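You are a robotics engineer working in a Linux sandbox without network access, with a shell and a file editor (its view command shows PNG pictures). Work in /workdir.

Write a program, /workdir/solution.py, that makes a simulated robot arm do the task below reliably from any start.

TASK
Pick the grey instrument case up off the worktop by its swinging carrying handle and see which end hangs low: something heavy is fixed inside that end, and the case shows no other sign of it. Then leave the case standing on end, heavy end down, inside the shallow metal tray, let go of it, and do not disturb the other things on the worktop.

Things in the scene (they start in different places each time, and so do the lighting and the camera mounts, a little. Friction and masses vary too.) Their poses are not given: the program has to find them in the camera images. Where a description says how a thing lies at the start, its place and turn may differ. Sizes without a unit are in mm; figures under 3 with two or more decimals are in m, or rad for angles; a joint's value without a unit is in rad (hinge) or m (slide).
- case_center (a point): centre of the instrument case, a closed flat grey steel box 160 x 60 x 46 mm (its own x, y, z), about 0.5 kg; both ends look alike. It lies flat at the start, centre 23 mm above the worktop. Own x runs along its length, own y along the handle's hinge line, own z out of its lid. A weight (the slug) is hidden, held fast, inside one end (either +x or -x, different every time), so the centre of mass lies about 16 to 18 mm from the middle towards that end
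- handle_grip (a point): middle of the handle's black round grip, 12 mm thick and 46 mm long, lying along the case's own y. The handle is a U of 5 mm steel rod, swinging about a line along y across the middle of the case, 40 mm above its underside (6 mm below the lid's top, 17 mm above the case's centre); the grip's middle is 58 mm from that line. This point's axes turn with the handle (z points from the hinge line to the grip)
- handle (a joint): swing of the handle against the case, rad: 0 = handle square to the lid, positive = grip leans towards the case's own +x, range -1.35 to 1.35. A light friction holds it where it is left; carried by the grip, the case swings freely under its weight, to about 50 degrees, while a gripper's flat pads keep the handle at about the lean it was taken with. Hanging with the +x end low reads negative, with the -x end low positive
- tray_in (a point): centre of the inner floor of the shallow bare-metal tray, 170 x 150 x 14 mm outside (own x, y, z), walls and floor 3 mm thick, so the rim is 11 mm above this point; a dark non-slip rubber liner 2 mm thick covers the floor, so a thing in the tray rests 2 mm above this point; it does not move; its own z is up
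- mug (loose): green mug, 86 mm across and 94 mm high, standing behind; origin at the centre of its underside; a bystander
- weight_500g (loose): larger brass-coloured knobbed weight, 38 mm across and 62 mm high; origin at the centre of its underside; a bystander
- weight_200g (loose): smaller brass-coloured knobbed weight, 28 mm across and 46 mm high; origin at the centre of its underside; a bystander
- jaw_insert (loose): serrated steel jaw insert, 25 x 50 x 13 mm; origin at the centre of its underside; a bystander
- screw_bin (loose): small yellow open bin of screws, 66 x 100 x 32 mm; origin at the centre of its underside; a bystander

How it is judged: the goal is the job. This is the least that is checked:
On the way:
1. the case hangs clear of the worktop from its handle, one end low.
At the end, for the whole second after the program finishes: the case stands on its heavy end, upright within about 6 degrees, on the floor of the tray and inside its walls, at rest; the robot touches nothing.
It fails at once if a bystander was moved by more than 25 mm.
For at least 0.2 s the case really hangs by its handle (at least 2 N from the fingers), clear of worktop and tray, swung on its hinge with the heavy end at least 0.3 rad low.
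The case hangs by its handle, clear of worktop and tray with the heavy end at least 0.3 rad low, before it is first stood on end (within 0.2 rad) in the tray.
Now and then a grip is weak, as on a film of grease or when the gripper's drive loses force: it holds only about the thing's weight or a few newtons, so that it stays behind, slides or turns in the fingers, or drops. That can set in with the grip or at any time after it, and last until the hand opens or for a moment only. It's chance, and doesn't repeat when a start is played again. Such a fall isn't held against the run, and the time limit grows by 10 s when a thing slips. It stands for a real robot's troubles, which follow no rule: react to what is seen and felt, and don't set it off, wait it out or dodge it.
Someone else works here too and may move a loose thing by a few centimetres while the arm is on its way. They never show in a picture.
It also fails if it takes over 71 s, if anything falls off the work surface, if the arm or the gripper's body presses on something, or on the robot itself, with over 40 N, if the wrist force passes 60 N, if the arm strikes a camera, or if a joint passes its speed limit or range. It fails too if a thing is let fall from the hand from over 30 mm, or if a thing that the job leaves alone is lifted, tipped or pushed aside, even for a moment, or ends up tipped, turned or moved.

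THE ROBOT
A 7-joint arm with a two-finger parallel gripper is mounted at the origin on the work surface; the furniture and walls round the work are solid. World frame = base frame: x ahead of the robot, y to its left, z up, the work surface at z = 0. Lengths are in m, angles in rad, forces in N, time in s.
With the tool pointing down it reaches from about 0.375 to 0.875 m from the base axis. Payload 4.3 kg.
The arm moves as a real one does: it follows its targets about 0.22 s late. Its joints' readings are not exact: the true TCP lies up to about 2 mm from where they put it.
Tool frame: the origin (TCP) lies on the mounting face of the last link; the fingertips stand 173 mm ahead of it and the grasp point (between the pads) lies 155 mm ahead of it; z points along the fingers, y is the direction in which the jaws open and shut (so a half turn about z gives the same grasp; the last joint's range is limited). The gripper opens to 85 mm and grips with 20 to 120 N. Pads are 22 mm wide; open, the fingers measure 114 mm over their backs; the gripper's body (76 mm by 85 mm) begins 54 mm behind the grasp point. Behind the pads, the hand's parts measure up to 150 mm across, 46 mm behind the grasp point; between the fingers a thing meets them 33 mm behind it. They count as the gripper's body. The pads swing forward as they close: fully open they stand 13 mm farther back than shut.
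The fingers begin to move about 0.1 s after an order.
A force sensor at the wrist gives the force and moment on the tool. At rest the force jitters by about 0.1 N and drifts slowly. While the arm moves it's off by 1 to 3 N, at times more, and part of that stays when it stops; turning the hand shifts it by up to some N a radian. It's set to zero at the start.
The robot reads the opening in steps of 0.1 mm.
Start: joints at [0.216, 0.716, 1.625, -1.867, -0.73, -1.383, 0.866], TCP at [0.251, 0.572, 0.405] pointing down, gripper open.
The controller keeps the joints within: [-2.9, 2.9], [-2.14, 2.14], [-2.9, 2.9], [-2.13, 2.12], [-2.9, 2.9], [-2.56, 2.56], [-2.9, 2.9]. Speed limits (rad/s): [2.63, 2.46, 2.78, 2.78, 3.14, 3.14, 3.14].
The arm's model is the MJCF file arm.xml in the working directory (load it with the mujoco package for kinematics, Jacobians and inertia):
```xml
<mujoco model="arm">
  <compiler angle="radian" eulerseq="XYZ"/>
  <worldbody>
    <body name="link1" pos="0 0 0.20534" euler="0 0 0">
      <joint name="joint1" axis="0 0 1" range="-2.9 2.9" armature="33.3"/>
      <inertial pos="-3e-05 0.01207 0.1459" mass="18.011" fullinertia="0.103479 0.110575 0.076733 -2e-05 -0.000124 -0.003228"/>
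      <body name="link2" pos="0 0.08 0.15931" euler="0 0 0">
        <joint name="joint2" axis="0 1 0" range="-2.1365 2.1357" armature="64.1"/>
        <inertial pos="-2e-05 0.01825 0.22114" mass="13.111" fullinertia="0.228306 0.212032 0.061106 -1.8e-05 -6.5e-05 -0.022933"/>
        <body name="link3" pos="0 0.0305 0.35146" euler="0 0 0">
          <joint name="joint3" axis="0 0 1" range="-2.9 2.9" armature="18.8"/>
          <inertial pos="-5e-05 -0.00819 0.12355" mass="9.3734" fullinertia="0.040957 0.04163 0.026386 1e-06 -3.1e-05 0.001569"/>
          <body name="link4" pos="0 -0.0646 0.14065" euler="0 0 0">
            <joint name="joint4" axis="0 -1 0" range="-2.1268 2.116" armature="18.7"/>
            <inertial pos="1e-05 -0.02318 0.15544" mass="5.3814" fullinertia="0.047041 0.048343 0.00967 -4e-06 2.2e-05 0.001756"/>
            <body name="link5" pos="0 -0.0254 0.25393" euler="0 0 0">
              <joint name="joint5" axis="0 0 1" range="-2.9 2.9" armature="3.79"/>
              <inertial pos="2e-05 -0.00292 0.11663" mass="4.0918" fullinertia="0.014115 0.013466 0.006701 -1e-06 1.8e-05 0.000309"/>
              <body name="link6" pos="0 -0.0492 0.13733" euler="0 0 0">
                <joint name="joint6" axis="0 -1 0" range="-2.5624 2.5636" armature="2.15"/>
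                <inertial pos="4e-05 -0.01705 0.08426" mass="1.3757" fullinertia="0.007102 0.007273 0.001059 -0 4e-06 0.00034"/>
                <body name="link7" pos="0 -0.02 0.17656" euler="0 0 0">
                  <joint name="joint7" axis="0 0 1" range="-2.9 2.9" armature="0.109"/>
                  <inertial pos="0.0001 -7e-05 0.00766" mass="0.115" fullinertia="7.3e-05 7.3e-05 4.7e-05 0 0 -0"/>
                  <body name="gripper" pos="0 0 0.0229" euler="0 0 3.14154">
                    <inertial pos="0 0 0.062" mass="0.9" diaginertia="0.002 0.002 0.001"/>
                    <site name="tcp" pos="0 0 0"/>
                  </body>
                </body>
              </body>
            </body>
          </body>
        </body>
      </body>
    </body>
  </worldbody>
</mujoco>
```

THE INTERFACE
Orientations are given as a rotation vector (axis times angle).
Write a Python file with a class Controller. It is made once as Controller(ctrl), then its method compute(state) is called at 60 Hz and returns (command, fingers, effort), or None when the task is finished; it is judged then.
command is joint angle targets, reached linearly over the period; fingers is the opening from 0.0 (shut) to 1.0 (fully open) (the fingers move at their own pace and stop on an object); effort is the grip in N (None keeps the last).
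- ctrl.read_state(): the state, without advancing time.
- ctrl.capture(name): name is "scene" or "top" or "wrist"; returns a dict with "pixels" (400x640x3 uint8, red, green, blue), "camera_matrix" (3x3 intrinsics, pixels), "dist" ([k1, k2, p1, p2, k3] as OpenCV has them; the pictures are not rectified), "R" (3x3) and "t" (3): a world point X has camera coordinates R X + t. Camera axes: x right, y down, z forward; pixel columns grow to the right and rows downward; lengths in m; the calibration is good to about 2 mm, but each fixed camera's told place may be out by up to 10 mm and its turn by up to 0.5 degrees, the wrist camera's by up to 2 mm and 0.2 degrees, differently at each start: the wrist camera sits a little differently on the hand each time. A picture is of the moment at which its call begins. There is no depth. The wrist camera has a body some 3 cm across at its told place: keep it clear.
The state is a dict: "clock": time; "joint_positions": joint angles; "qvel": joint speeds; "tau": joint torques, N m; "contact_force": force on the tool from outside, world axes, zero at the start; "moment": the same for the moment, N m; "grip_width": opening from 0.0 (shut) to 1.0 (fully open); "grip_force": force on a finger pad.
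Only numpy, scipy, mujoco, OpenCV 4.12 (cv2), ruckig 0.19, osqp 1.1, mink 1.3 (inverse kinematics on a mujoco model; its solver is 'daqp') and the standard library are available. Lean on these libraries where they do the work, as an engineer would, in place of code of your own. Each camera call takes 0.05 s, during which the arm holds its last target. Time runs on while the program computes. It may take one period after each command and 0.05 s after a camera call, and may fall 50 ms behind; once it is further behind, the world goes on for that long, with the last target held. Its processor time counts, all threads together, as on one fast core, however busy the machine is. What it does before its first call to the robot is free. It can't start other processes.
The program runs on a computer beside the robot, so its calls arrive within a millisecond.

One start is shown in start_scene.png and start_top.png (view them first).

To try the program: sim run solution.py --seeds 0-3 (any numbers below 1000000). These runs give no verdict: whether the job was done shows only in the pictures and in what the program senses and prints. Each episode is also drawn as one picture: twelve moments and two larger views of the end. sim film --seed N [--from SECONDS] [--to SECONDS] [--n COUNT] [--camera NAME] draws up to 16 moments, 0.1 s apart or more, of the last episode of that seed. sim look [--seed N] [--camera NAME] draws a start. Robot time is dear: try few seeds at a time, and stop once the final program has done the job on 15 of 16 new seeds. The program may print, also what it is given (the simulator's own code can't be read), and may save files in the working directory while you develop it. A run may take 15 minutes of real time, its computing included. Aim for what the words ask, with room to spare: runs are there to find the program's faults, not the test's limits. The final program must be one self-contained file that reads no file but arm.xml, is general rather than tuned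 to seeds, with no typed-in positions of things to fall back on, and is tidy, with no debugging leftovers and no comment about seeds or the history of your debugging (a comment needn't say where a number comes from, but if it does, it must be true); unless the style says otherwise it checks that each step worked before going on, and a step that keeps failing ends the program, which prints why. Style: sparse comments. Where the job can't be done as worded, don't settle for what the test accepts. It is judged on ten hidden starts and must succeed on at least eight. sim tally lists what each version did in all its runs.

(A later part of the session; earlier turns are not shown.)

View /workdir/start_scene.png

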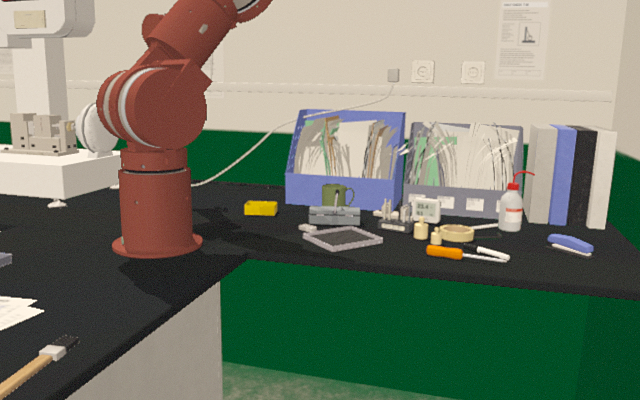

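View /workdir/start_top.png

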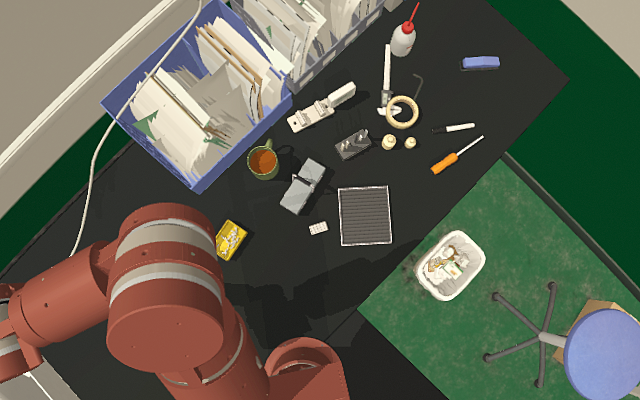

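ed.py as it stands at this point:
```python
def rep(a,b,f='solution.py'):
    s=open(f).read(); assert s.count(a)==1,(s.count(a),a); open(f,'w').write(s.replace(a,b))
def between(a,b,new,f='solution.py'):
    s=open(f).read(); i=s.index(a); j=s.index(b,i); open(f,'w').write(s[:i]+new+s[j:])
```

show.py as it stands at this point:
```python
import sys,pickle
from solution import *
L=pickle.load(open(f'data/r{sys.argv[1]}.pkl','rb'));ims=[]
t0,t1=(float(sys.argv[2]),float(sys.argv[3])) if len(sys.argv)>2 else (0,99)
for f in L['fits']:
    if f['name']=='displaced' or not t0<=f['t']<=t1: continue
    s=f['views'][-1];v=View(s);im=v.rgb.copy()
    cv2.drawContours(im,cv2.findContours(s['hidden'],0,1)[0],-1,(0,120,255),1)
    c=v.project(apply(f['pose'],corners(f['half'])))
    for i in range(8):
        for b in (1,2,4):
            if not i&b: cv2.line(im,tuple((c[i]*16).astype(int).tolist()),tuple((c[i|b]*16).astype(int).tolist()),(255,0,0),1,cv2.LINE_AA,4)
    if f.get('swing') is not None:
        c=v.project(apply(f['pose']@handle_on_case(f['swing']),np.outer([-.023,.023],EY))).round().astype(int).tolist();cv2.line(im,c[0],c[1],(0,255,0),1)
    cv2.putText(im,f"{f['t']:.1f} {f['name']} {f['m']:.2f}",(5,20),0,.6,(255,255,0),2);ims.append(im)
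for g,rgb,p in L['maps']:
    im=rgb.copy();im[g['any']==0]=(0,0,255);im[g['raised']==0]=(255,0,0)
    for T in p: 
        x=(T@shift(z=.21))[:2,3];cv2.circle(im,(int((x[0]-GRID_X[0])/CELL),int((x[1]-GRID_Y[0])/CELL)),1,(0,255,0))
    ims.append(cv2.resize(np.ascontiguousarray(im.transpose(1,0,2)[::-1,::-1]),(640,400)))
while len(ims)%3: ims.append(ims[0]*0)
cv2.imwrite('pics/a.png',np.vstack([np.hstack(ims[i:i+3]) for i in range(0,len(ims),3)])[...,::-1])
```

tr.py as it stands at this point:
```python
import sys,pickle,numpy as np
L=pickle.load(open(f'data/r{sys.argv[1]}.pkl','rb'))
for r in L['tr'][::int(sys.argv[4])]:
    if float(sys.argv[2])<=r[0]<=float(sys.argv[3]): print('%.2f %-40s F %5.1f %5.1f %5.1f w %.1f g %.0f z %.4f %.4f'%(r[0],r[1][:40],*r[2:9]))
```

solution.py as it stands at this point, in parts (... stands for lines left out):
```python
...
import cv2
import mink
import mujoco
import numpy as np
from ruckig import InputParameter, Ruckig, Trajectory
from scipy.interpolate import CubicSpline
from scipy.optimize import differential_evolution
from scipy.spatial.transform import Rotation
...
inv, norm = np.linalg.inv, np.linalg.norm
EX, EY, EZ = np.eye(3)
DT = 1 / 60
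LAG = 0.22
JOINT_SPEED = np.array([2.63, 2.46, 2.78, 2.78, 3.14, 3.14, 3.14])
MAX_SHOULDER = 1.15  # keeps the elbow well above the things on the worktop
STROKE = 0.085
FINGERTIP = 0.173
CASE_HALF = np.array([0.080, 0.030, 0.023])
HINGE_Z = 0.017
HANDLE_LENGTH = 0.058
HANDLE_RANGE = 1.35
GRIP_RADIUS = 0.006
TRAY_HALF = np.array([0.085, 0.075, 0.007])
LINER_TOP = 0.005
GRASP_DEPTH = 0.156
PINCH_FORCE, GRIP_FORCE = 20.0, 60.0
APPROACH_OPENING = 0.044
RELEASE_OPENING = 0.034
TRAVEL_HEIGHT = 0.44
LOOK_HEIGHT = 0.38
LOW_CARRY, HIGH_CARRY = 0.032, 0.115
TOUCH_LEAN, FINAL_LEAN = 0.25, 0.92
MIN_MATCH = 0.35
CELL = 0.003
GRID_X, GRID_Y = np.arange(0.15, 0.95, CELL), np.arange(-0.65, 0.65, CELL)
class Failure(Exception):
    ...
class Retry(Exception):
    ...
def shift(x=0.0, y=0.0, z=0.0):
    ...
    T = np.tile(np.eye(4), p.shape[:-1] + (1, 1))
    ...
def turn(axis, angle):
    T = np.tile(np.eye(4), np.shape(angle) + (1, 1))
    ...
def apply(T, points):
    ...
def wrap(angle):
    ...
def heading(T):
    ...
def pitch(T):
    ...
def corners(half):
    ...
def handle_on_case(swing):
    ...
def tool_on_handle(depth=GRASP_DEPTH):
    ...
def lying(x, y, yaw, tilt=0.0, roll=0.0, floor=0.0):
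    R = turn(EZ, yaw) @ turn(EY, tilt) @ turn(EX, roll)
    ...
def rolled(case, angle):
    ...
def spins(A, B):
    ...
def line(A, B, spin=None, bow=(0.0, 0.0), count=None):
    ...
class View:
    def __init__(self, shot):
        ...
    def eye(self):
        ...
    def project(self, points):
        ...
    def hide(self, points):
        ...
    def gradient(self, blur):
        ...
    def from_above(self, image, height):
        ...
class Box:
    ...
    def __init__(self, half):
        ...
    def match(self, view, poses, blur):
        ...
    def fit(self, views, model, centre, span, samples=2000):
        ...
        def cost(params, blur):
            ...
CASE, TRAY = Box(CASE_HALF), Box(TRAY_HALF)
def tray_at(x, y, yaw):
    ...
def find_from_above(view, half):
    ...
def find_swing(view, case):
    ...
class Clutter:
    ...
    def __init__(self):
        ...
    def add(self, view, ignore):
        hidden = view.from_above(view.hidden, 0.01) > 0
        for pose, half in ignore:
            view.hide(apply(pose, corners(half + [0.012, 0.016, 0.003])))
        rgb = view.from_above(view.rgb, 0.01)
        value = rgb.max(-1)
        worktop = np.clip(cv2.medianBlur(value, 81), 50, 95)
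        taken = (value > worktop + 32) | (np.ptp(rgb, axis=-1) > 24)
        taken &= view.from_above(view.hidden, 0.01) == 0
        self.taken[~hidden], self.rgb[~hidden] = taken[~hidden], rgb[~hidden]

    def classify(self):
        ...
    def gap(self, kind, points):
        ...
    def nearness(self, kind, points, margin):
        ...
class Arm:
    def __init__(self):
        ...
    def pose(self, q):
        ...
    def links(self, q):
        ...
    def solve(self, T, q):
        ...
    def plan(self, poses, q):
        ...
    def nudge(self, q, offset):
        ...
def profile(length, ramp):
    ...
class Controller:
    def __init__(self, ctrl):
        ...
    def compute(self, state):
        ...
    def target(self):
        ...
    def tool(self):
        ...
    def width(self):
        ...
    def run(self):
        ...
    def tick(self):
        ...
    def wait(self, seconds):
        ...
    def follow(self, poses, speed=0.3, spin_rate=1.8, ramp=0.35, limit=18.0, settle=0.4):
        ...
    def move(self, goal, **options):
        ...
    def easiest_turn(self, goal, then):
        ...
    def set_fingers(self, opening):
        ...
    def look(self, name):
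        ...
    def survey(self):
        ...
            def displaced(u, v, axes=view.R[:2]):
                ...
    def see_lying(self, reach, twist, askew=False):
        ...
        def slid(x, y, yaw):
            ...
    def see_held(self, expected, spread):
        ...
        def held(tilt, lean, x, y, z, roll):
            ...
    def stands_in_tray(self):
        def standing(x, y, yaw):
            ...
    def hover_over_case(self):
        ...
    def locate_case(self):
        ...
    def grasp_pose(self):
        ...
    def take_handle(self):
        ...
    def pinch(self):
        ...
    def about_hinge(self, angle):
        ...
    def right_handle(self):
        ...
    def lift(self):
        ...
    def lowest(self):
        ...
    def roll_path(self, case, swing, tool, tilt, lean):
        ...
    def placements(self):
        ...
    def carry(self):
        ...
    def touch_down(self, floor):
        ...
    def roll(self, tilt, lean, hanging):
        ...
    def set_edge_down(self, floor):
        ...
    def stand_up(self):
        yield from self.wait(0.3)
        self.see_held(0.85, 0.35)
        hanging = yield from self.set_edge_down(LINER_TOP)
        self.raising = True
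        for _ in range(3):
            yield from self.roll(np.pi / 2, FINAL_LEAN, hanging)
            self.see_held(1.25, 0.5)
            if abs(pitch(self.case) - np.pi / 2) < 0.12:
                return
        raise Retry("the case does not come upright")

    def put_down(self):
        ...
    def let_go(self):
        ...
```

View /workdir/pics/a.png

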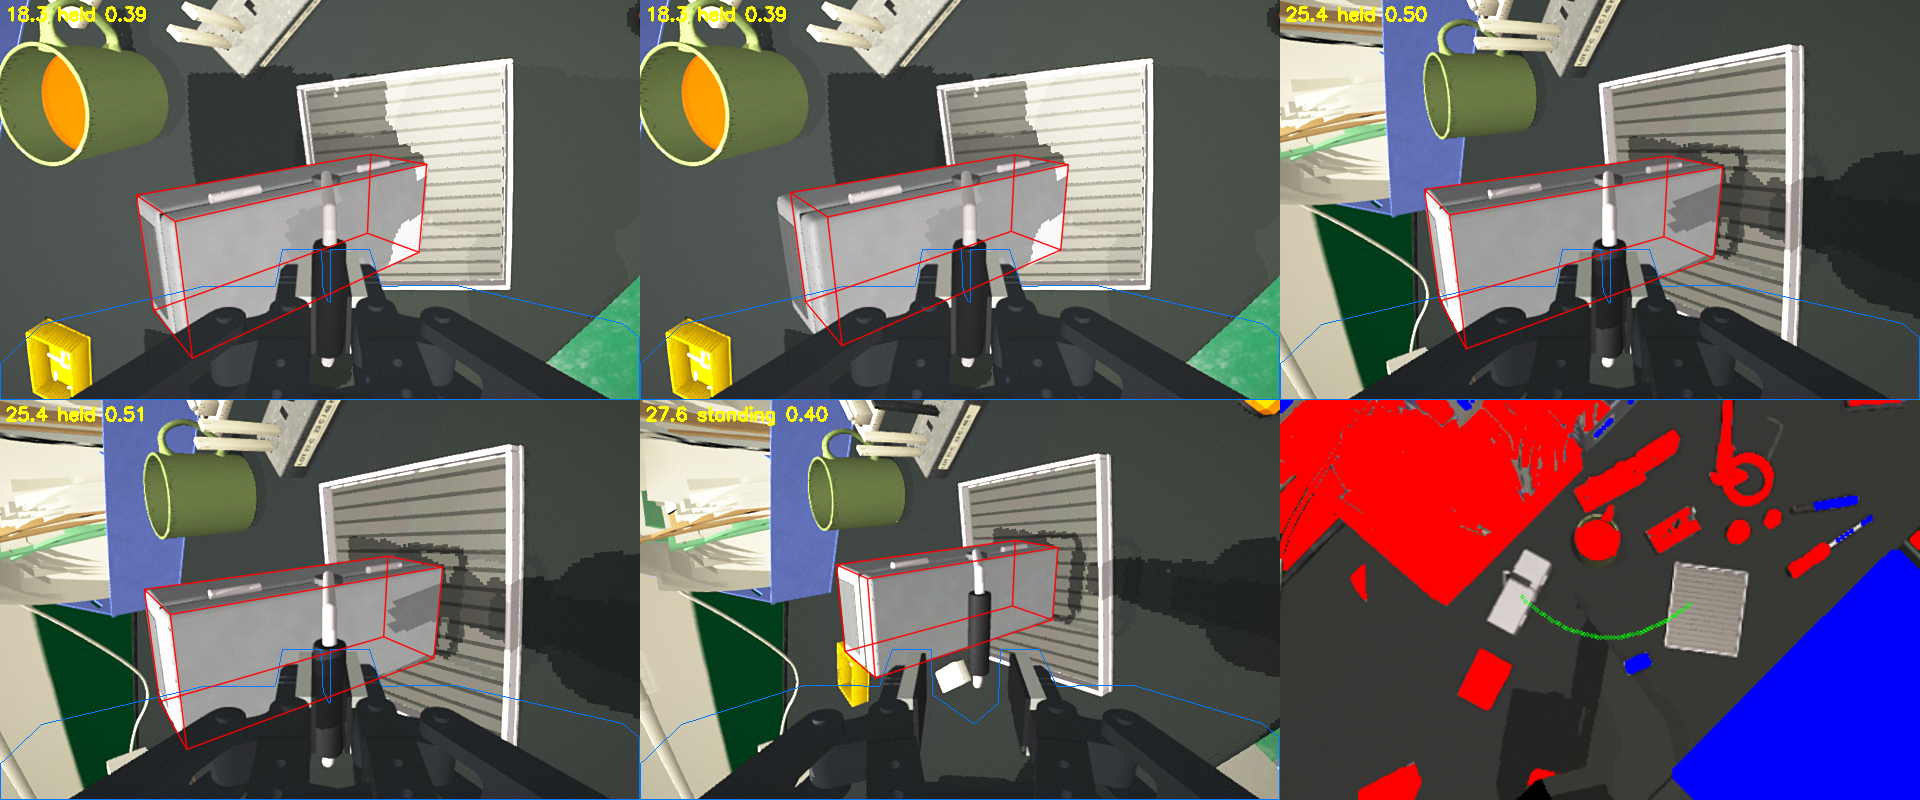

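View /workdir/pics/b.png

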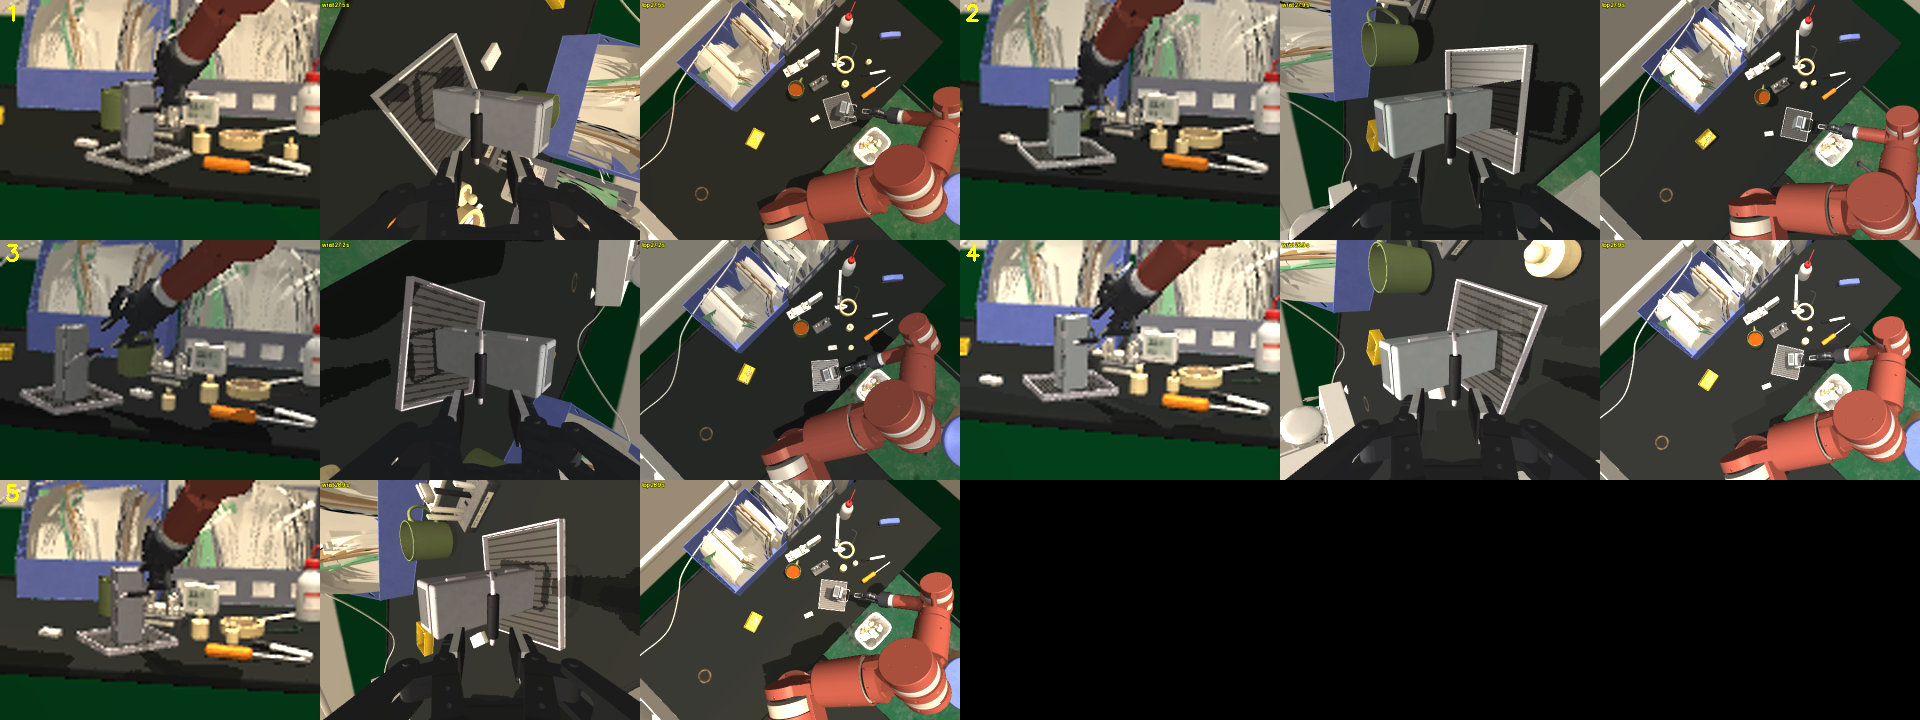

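```bash
cd /workdir; python - <<'E'
from ed import *
rep("(np.ptp(rgb, axis=-1) > 24)","(np.ptp(rgb, axis=-1) > 8 + 0.18 * value)")
rep("np.pi / 2) < 0.12","np.pi / 2) < 0.15")
E
cat > inj.py <<'E'
import sys
ph,delay,dur,w=sys.argv[1:5]
code=f'''if {ph!r} in ph: s.t0.setdefault('a', st['clock'])
        if r is not None and s.holding and s.inj<2 and 0 < st['clock']-s.t0.get('a',1e9)-{delay} < {dur}:
            if not s.inj: print('INJECT', st['clock'])
            s.inj=1; r=(r[0],{w}/85,20.)
        elif s.inj: s.inj=2'''
open('devi.py','w').write(open('solution.py').read()+open('dev_tail.py').read().replace('#INJECT',code))
E
python inj.py carry/follow 1.3 0.4 16; sim run devi.py --seeds 6;python inj.py touch_down 0.0 0.4 16; sim run devi.py --seeds 5; python inj.py stand_up/roll 0.0 9 11.6; sim run devi.py --seeds 7
```

```text
seed 6: stopped at 35.61 s: the force at the wrist passed 60 N (35.61 s, 3.46 s of it while the program computed)
  peaks (forces smoothed over 0.04 s; joint_speed as a share of its limit): {'wrist_N': 61.18, 'joint_speed': 0.59}
  printed:
      3.2 tray_at [0.491, -0.171, 3.067] m=0.83 cpu=0.12
      3.2 displaced [0.006, -0.003] m=0.78 cpu=0.20
      3.2 displaced [-0.003, -0.01] m=0.70 cpu=0.16
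      5.8 slid [0.503, 0.111, -1.366] m=0.76 cpu=0.19
          swing 0.12
      7.2 slid [0.503, 0.111, -1.366] m=0.73 cpu=0.16
          swing 0.13
      8.6 slid [0.503, 0.111, -1.366] m=0.71 cpu=0.16
          swing 0.13
     13.0 held [0.8, -0.034, -0.002, 0.001, -0.001, -0.014] m=0.67 cpu=0.13
     13.0 held [0.8, 0.018, 0.001, 0.001, -0.001, -0.012] m=0.67 cpu=0.22
     13.2 held [0.802, 0.001, 0.0, 0.001, -0.001, -0.014] m=0.67 cpu=0.12
     13.2 held [0.872, -0.153, -0.002, 0.004, -0.006, -0.043] m=0.65 cpu=0.21
    INJECT 14.475
    Attempt broken off at 15.1 s: the handle slipped out of the fingers
     18.7 lying [0.496, 0.055, -1.388, 0.0, -0.001, -0.001] m=0.35 cpu=0.38
     18.7 lying [0.498, 0.061, -1.398, 0.098, -0.135, 0.004] m=0.48 cpu=0.12
          swing None
     23.4 lying [0.487, 0.099, -1.368, 0.0, 0.0, -0.001] m=0.63 cpu=0.44
     23.4 lying [0.486, 0.099, -1.367, -0.002, -0.008, -0.004] m=0.78 cpu=0.10
          swing -1.18
     25.2 slid [0.486, 0.097, -1.364] m=0.71 cpu=0.21
          swing -1.2
    log 491171 [ 0.16  0.59  0.31 -2.09 -0.35 -0.52  0.53]
    log 491171 [ 0.16  0.59  0.31 -2.09 -0.35 -0.52  0.53]
    log 491171 [ 0.16  0.59  0.31 -2.09 -0.35 -0.52  0.53]
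    log 491171 [ 0.16  0.59  0.31 -2.09 -0.35 -0.52  0.53]
    log 491171 [ 0.16  0.59  0.31 -2.09 -0.35 -0.52  0.53]
    log 491171 [ 0.16  0.59  0.31 -2.09 -0.35 -0.52  0.53]
    log 491171 [ 0.16  0.59  0.31 -2.09 -0.35 -0.52  0.53]
    log 491171 [ 0.16  0.59  0.31 -2.09 -0.35 -0.52  0.53]
    log 491171 [ 0.16  0.59  0.31 -2.09 -0.35 -0.52  0.53]
    log 491171 [ 0.16  0.59  0.31 -2.09 -0.35 -0.52  0.53]
    log 491171 [ 0.16  0.59  0.31 -2.09 -0.35 -0.52  0.53]
    log 491171 [ 0.16  0.59  0.31 -2.09 -0.35 -0.52  0.53]
    log 491171 [ 0.16  0.59  0.31 -2.09 -0.35 -0.52  0.53]
    log 491171 [ 0.16  0.59  0.31 -2.09 -0.35 -0.52  0.53]
    log 491171 [ 0.16  0.59  0.31 -2.09 -0.35 -0.52  0.53]
    log 491171 [ 0.16  0.59  0.31 -2.09 -0.35 -0.52  0.53]
    log 491171 [ 0.16  0.59  0.31 -2.09 -0.35 -0.52  0.53]
    log 491171 [ 0.16  0.59  0.31 -2.09 -0.35 -0.52  0.53]
    log 491171 [ 0.16  0.59  0.31 -2.09 -0.35 -0.52  0.53]
    log 491171 [ 0.16  0.59  0.32 -2.09 -0.35 -0.52  0.53]
    log 491171 [ 0.16  0.59  0.32 -2.09 -0.35 -0.52  0.53]
    log 491171 [ 0.16  0.59  0.32 -2.09 -0.35 -0.52  0.53]
    log 491171 [ 0.16  0.59  0.32 -2.09 -0.35 -0.52  0.53]
    log 491171 [ 0.16  0.59  0.32 -2.09 -0.35 -0.52  0.53]
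    log 491171 [ 0.16  0.59  0.32 -2.09 -0.35 -0.53  0.53]
    log 491171 [ 0.16  0.59  0.32 -2.09 -0.35 -0.53  0.53]
    log 491171 [ 0.16  0.59  0.32 -2.09 -0.35 -0.53  0.53]
    log 491171 [ 0.16  0.59  0.32 -2.09 -0.35 -0.53  0.53]
    log 491171 [ 0.16  0.59  0.32 -2.09 -0.35 -0.53  0.53]
    log 491171 [ 0.16  0.59  0.32 -2.09 -0.35 -0.53  0.53]
    log 491171 [ 0.16  0.59  0.32 -2.09 -0.35 -0.53  0.53]
    log 491171 [ 0.16  0.59  0.32 -2.09 -0.35 -0.53  0.53]
    log 491171 [ 0.16  0.59  0.32 -2.09 -0.35 -0.53  0.53]
    log 491171 [ 0.16  0.59  0.32 -2.09 -0.35 -0.53  0.53]
    log 491171 [ 0.16  0.59  0.32 -2.09 -0.35 -0.53  0.53]
    log 491171 [ 0.16  0.59  0.32 -2.09 -0.35 -0.53  0.53]
    log 491171 [ 0.16  0.59  0.32 -2.09 -0.35 -0.53  0.53]
    log 491171 [ 0.16  0.59  0.32 -2.09 -0.35 -0.53  0.53]
    log 491171 [ 0.16  0.59  0.32 -2.09 -0.35 -0.53  0.53]
    log 491171 [ 0.16  0.59  0.32 -2.09 -0.35 -0.53  0.53]
    log 491171 [ 0.16  0.59  0.32 -2.09 -0.35 -0.53  0.53]
    log 491171 [ 0.16  0.59  0.32 -2.09 -0.35 -0.53  0.53]
    log 491171 [ 0.16  0.59  0.32 -2.09 -0.35 -0.53  0.53]
    log 491171 [ 0.16  0.59  0.32 -2.09 -0.35 -0.53  0.53]
    log 491171 [ 0.16  0.59  0.32 -2.09 -0.35 -0.53  0.53]
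    log 491171 [ 0.16  0.59  0.32 -2.09 -0.35 -0.53  0.53]
    log 491171 [ 0.16  0.59  0.32 -2.09 -0.35 -0.53  0.53]
    log 491171 [ 0.16  0.59  0.32 -2.09 -0.35 -0.53  0.53]
    Attempt broken off at 28.2 s: the fingers did not close on the grip
    log 491171 [ 0.16  0.59  0.32 -2.09 -0.35 -0.53  0.53]
    log 491171 [ 0.16  0.59  0.32 -2.09 -0.35 -0.53  0.53]
    log 491171 [ 0.16  0.59  0.32 -2.09 -0.35 -0.53  0.53]
    log 491171 [ 0.16  0.59  0.32 -2.09 -0.35 -0.53  0.53]
    log 491171 [ 0.16  0.59  0.32 -2.09 -0.35 -0.53  0.53]
    log 491171 [ 0.16  0.59  0.32 -2.09 -0.35 -0.53  0.53]
    log 491171 [ 0.16  0.59  0.32 -2.09 -0.35 -0.53  0.53]
    log 491171 [ 0.16  0.59  0.32 -2.09 -0.35 -0.53  0.53]
    log 491171 [ 0.16  0.59  0.32 -2.09 -0.35 -0.53  0.53]
    log 491171 [ 0.16  0.59  0.32 -2.09 -0.35 -0.53  0.53]
    log 491171 [ 0.16  0.59  0.32 -2.09 -0.35 -0.53  0.53]
    log 491171 [ 0.16  0.59  0.32 -2.09 -0.35 -0.53  0.53]
    log 491171 [ 0.16  0.59  0.32 -2.09 -0.35 -0.53  0.53]
    log 491171 [ 0.16  0.59  0.32 -2.09 -0.35 -0.53  0.53]
    log 491171 [ 0.16  0.59  0.32 -2.09 -0.35 -0.53  0.53]
    log 491171 [ 0.16  0.59  0.32 -2.09 -0.35 -0.53  0.53]
    log 491171 [ 0.16  0.59  0.32 -2.09 -0.35 -0.53  0.53]
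    log 491171 [ 0.16  0.59  0.32 -2.09 -0.35 -0.53  0.53]
    log 491171 [ 0.16  0.59  0.32 -2.09 -0.35 -0.53  0.53]
    log 491171 [ 0.16  0.59  0.32 -2.09 -0.35 -0.53  0.53]
    log 491171 [ 0.16  0.59  0.32 -2.09 -0.35 -0.53  0.53]
    log 491171 [ 0.16  0.59  0.32 -2.09 -0.35 -0.53  0.53]
    log 491171 [ 0.16  0.59  0.32 -2.09 -0.35 -0.53  0.53]
    log 491171 [ 0.16  0.59  0.32 -2.09 -0.35 -0.53  0.53]
    log 491171 [ 0.16  0.59  0.32 -2.09 -0.35 -0.53  0.53]
    log 491171 [ 0.16  0.59  0.32 -2.09 -0.35 -0.53  0.53]
    log 491171 [ 0.16  0.59  0.32 -2.09 -0.35 -0.53  0.53]
    log 491171 [ 0.16  0.59  0.32 -2.09 -0.35 -0.53  0.53]
     32.1 lying [0.486, 0.1, -1.366, 0.001, -0.0, -0.001] m=0.63 cpu=0.39
     32.1 lying [0.486, 0.099, -1.365, 0.004, -0.011, -0.004] m=0.78 cpu=0.09
          swing -1.19
     33.9 slid [0.486, 0.097, -1.365] m=0.70 cpu=0.22
          swing -1.21
    log 491171 [ 0.15  0.59  0.33 -2.09 -0.35 -0.53  0.53]
seed 6 drawn, picture: /workdir/pics/film_20_6.png
1 run
seed 5: stopped at 31.97 s: the force at the wrist passed 60 N (31.97 s, 2.26 s of it while the program computed)
  peaks (forces smoothed over 0.04 s; joint_speed as a share of its limit): {'wrist_N': 61.08, 'joint_speed': 0.59}
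  printed:
      3.3 tray_at [0.53, -0.217, 3.009] m=0.83 cpu=0.07
      3.3 displaced [0.001, 0.002] m=0.80 cpu=0.04
      3.3 displaced [-0.008, 0.003] m=0.56 cpu=0.11
      6.0 slid [0.555, 0.159, 2.653] m=0.66 cpu=0.14
          swing -0.32
      7.5 slid [0.556, 0.159, 2.65] m=0.68 cpu=0.13
          swing -0.31
      8.9 slid [0.556, 0.16, 2.658] m=0.64 cpu=0.14
          swing -0.31
     13.5 held [0.752, -0.035, -0.002, 0.0, -0.002, -0.013] m=0.65 cpu=0.12
     13.5 held [0.781, -0.102, -0.001, 0.0, -0.009, -0.027] m=0.64 cpu=0.21
     13.8 held [0.761, 0.013, 0.002, 0.0, -0.002, -0.014] m=0.65 cpu=0.10
     13.8 held [0.791, -0.048, 0.003, 0.001, -0.009, -0.03] m=0.63 cpu=0.21
     18.4 held [0.973, -0.004, 0.001, 0.0, -0.002, -0.012] m=0.38 cpu=0.11
     18.4 held [0.974, 0.018, 0.003, 0.0, -0.001, -0.01] m=0.38 cpu=0.20
    INJECT 18.5833
    Attempt broken off at 19.0 s: the handle slipped out of the fingers
     22.6 lying [0.562, -0.108, -1.684, -0.084, -0.018, 0.003] m=0.40 cpu=0.49
     22.6 lying [0.56, -0.102, -1.709, -0.022, -0.008, -0.002] m=0.59 cpu=0.12
          swing None
     27.7 lying [0.561, -0.105, -1.683, -0.099, -0.053, -0.001] m=0.48 cpu=0.45
     27.7 lying [0.56, -0.104, -1.693, -0.061, -0.03, -0.004] m=0.63 cpu=0.12
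          swing -1.33
     29.5 slid [0.559, -0.104, -1.705] m=0.52 cpu=0.21
          swing -1.1
     30.4 slid [0.559, -0.104, -1.706] m=0.53 cpu=0.23
          swing -1.11
    log 530217 [-0.53  0.68  0.77 -2.01 -0.73 -0.8   0.83]
seed 5 drawn, picture: /workdir/pics/film_21_5.png
1 run
seed 7: ran (37.38 s, 2.13 s of it while the program computed)
  peaks (forces smoothed over 0.04 s; joint_speed as a share of its limit): {'wrist_N': 17.75, 'joint_speed': 0.59}
  printed:
      3.3 tray_at [0.519, -0.209, 2.978] m=0.83 cpu=0.07
      3.3 displaced [0.002, -0.006] m=0.80 cpu=0.08
      3.3 displaced [0.001, -0.0] m=0.61 cpu=0.12
      6.3 slid [0.468, 0.21, -1.621] m=0.72 cpu=0.13
          swing -0.21
      7.7 slid [0.468, 0.21, -1.623] m=0.70 cpu=0.12
          swing -0.2
      9.0 slid [0.468, 0.21, -1.622] m=0.67 cpu=0.13
          swing -0.21
    Attempt broken off at 11.0 s: the hand met resistance
     11.4 held [-0.037, 0.021, 0.002, 0.001, -0.002, -0.013] m=0.73 cpu=0.12
     11.4 held [-0.029, -0.019, -0.0, 0.001, -0.001, -0.014] m=0.73 cpu=0.22
     14.6 slid [0.468, 0.206, -1.624] m=0.72 cpu=0.20
          swing -0.11
     16.0 slid [0.468, 0.206, -1.621] m=0.71 cpu=0.12
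          swing -0.1
     17.4 slid [0.468, 0.207, -1.621] m=0.68 cpu=0.16
          swing -0.1
     21.8 held [-0.782, 0.042, 0.002, 0.001, -0.001, -0.018] m=0.70 cpu=0.12
     21.8 held [-0.78, 0.034, 0.002, 0.001, -0.001, -0.019] m=0.70 cpu=0.21
     22.0 held [-0.776, 0.017, 0.001, 0.001, -0.001, -0.017] m=0.70 cpu=0.12
     22.0 held [-0.774, 0.026, 0.001, 0.001, -0.001, -0.016] m=0.70 cpu=0.20
     26.7 held [0.941, -0.033, -0.0, -0.001, -0.001, 0.017] m=0.60 cpu=0.12
     26.7 held [0.879, 0.03, 0.002, 0.002, -0.009, -0.002] m=0.60 cpu=0.20
    INJECT 29.55
     33.6 held [1.544, 0.068, 0.001, -0.0, -0.001, 0.02] m=0.47 cpu=0.16
     33.6 held [1.555, 0.005, -0.002, -0.001, -0.001, 0.032] m=0.48 cpu=0.24
     35.8 standing [0.521, -0.21, -1.605] m=0.44 cpu=0.21
    The case stands on its heavy end in the tray.
    log 519208 [-1.16  1.07  0.77 -1.05  0.1  -1.74  2.59]
seed 7 drawn, picture: /workdir/pics/film_22_7.png
1 run
```

```bash
cd /workdir; python show.py 491171 15 26; cp pics/a.png pics/b.png; python show.py 530217 20 33; python tr.py 491171 25.6 28.6 6;  python tr.py 519208 9.3 11.2 4; python tr.py 530217 30.8 33 4
```

View /workdir/pics/a.png

View /workdir/pics/b.png

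View /workdir/pics/film_20_6.png

```text
25.69 take_handle/move/follow/follow/tick      F   2.3  -2.7   0.4 w 44.0 g 0 z 0.2575 0.2418
25.79 take_handle/move/follow/follow/tick      F   2.5  -2.4   0.5 w 44.0 g 0 z 0.2507 0.2348
25.89 take_handle/move/follow/follow/tick      F   2.2  -2.8   0.4 w 44.0 g 0 z 0.2429 0.2278
25.99 take_handle/move/follow/follow/tick      F   2.4  -3.0   0.6 w 44.0 g 0 z 0.2356 0.2213
26.09 take_handle/move/follow/follow/tick      F   2.2  -3.1   0.0 w 44.0 g 0 z 0.2290 0.2177
26.19 take_handle/move/follow/follow/wait/tick F   2.5  -2.9  -0.0 w 44.0 g 0 z 0.2231 0.2172
26.29 take_handle/move/follow/follow/wait/tick F   2.4  -2.8  -0.1 w 44.0 g 0 z 0.2190 0.2172
26.39 take_handle/move/follow/follow/wait/tick F   2.1  -2.8   0.2 w 44.0 g 0 z 0.2176 0.2172
26.49 take_handle/move/follow/follow/wait/tick F   1.6  -3.1   1.1 w 44.0 g 1 z 0.2175 0.2172
26.59 take_handle/right_handle/pinch/set_finge F   2.2  -2.5   0.5 w 44.0 g 0 z 0.2175 0.2172
26.69 take_handle/right_handle/pinch/set_finge F   2.4  -2.5   0.3 w 44.0 g 0 z 0.2175 0.2172
26.84 take_handle/right_handle/pinch/set_finge F  -3.0  -2.3  55.6 w 40.3 g 28 z 0.2177 0.2172
27.06 take_handle/right_handle/pinch           F  -2.2  -1.4  54.8 w 40.3 g 27 z 0.2177 0.2172
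27.23 take_handle/right_handle/pinch           F  -2.2  -1.4  54.8 w 40.3 g 27 z 0.2177 0.2179
27.38 take_handle/right_handle/pinch           F  -2.2  -1.4  54.9 w 40.3 g 27 z 0.2177 0.2186
27.60 take_handle/right_handle/pinch/set_finge F  -7.3  10.6  42.6 w 39.5 g 21 z 0.2179 0.2192
27.70 take_handle/right_handle/pinch/set_finge F  -1.9  13.2  41.9 w 36.9 g 21 z 0.2182 0.2192
27.85 take_handle/right_handle/pinch/set_finge F   3.2   3.6  53.3 w 31.3 g 27 z 0.2187 0.2192
28.05 take_handle/right_handle/pinch/set_finge F  -2.7  13.8  44.4 w 30.8 g 22 z 0.2188 0.2192
28.25 put_down/wait/tick                       F  -2.8  13.8  44.5 w 30.8 g 22 z 0.2188 0.2192
28.40 put_down/wait/tick                       F  -2.7  13.9  44.5 w 30.8 g 22 z 0.2188 0.2192
28.60 put_down/wait/tick                       F  -2.6  13.9  44.4 w 30.8 g 22 z 0.2188 0.2192
9.34 take_handle/pinch/set_fingers/wait/tick  F  -0.3  -2.4   0.0 w 23.3 g 0 z 0.2500 0.2497
9.41 take_handle/pinch/set_fingers/wait/tick  F  -0.5  -2.2   0.3 w 20.1 g 0 z 0.2499 0.2497
9.47 take_handle/pinch/set_fingers/wait/tick  F  -0.4  -2.3   0.2 w 19.9 g 0 z 0.2499 0.2497
9.54 take_handle/pinch                        F  -0.5  -2.3   0.3 w 19.9 g 0 z 0.2499 0.2501
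9.61 take_handle/pinch                        F  -0.4  -2.1   0.2 w 18.6 g 0 z 0.2499 0.2506
9.68 take_handle/pinch                        F  -0.7  -1.3   3.9 w 11.1 g 21 z 0.2499 0.2510
9.74 take_handle/pinch                        F  -0.9  -1.1   4.4 w 11.1 g 21 z 0.2499 0.2515
9.81 take_handle/pinch/set_fingers/wait/tick  F  -1.2  -0.7   4.6 w 11.1 g 21 z 0.2499 0.2517
9.88 take_handle/pinch/set_fingers/wait/tick  F  -3.2   0.2   7.6 w 11.1 g 21 z 0.2499 0.2517
9.94 take_handle/pinch/set_fingers/wait/tick  F  -4.5   1.2  10.7 w 11.1 g 21 z 0.2499 0.2517
10.01 take_handle/pinch/set_fingers/wait/tick  F  -5.0   1.8  12.4 w 11.1 g 21 z 0.2499 0.2517
10.07 take_handle/pinch/set_fingers/wait/tick  F  -5.4   1.9  12.9 w 11.1 g 21 z 0.2499 0.2517
10.14 lift/follow/follow/tick                  F  -5.4   1.9  13.1 w 11.1 g 21 z 0.2499 0.2519
10.21 lift/follow/follow/tick                  F  -5.4   2.0  13.1 w 11.1 g 21 z 0.2499 0.2528
10.28 lift/follow/follow/tick                  F  -6.8   3.6  17.0 w 11.1 g 22 z 0.2500 0.2543
10.34 lift/follow/follow/tick                  F  -5.5  -0.6  11.9 w 11.1 g 21 z 0.2502 0.2565
10.41 lift/follow/follow/tick                  F  -0.3  -4.9  -2.6 w 11.1 g 20 z 0.2504 0.2587
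10.47 lift/follow/follow/tick                  F   3.7  -1.3   6.4 w 11.1 g 21 z 0.2509 0.2604
10.54 lift/follow/follow/tick                  F   3.7  -0.6   5.9 w 11.1 g 21 z 0.2520 0.2614
10.61 lift/follow/follow/tick                  F  -0.9  -2.1  -4.2 w 11.1 g 20 z 0.2540 0.2619
10.68 lift/follow/follow/tick                  F  -0.9  -2.9  -4.2 w 11.1 g 20 z 0.2565 0.2620
10.74 lift/follow/follow                       F  -0.9  -3.3  -4.3 w 11.1 g 20 z 0.2588 0.2620
10.81 lift/follow/follow                       F  -1.1  -3.2  -4.2 w 11.1 g 20 z 0.2603 0.2618
10.88 lift/follow/follow                       F  -0.8  -3.8  -4.2 w 11.1 g 20 z 0.2610 0.2612
10.94 lift/follow/follow                       F   0.1  -2.7  -4.9 w 11.1 g 20 z 0.2609 0.2601
11.01 lift/follow/follow                       F  -0.1  -3.1  -4.6 w 11.1 g 20 z 0.2611 0.2582
11.07 put_down/wait/tick                       F   0.2  -3.5  -3.5 w 11.1 g 20 z 0.2615 0.2577
11.14 put_down/wait/tick                       F   0.1  -4.0  -4.0 w 11.1 g 20 z 0.2612 0.2577
30.86 take_handle/move/follow/follow/tick      F   3.4  -0.6   0.6 w 44.0 g 0 z 0.2647 0.2489
30.93 take_handle/move/follow/follow/tick      F   2.9  -1.0   0.4 w 44.0 g 0 z 0.2623 0.2442
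30.99 take_handle/move/follow/follow/tick      F   3.3  -1.1   0.3 w 44.0 g 0 z 0.2578 0.2396
31.06 take_handle/move/follow/follow/tick      F   3.3  -0.9   0.1 w 44.0 g 0 z 0.2520 0.2349
31.12 take_handle/move/follow/follow/tick      F   2.8  -1.0   0.1 w 44.0 g 0 z 0.2460 0.2303
31.19 take_handle/move/follow/follow/tick      F   3.2  -1.4  -0.2 w 44.0 g 0 z 0.2405 0.2257
31.26 take_handle/move/follow/follow/tick      F   3.1  -1.4  -0.6 w 44.0 g 0 z 0.2357 0.2224
31.32 take_handle/move/follow/follow/tick      F   4.0  -1.1   0.1 w 44.0 g 0 z 0.2314 0.2207
31.39 take_handle/move/follow/follow/tick      F   3.5  -0.9  -0.5 w 44.0 g 0 z 0.2275 0.2203
31.46 take_handle/move/follow/follow/wait/tick F   3.5  -1.1  -0.5 w 44.0 g 0 z 0.2243 0.2203
31.52 take_handle/move/follow/follow/wait/tick F   3.6  -1.4   1.9 w 44.0 g 1 z 0.2220 0.2203
31.59 take_handle/move/follow/follow/wait/tick F  -2.2   2.6  41.6 w 44.1 g 21 z 0.2213 0.2203
31.66 take_handle/move/follow/follow/wait/tick F  -6.2   4.9  38.2 w 44.1 g 19 z 0.2213 0.2203
31.73 take_handle/move/follow/follow/wait/tick F  -6.7   3.7  37.4 w 44.1 g 19 z 0.2213 0.2203
31.79 take_handle/move/follow/follow/wait/tick F  -8.1   4.7  36.6 w 44.1 g 19 z 0.2213 0.2203
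31.86 take_handle/right_handle/pinch/set_finge F  -8.4   5.2  36.3 w 44.1 g 18 z 0.2213 0.2203
31.93 take_handle/right_handle/pinch/set_finge F  -8.7   5.3  36.2 w 44.1 g 18 z 0.2213 0.2203
```

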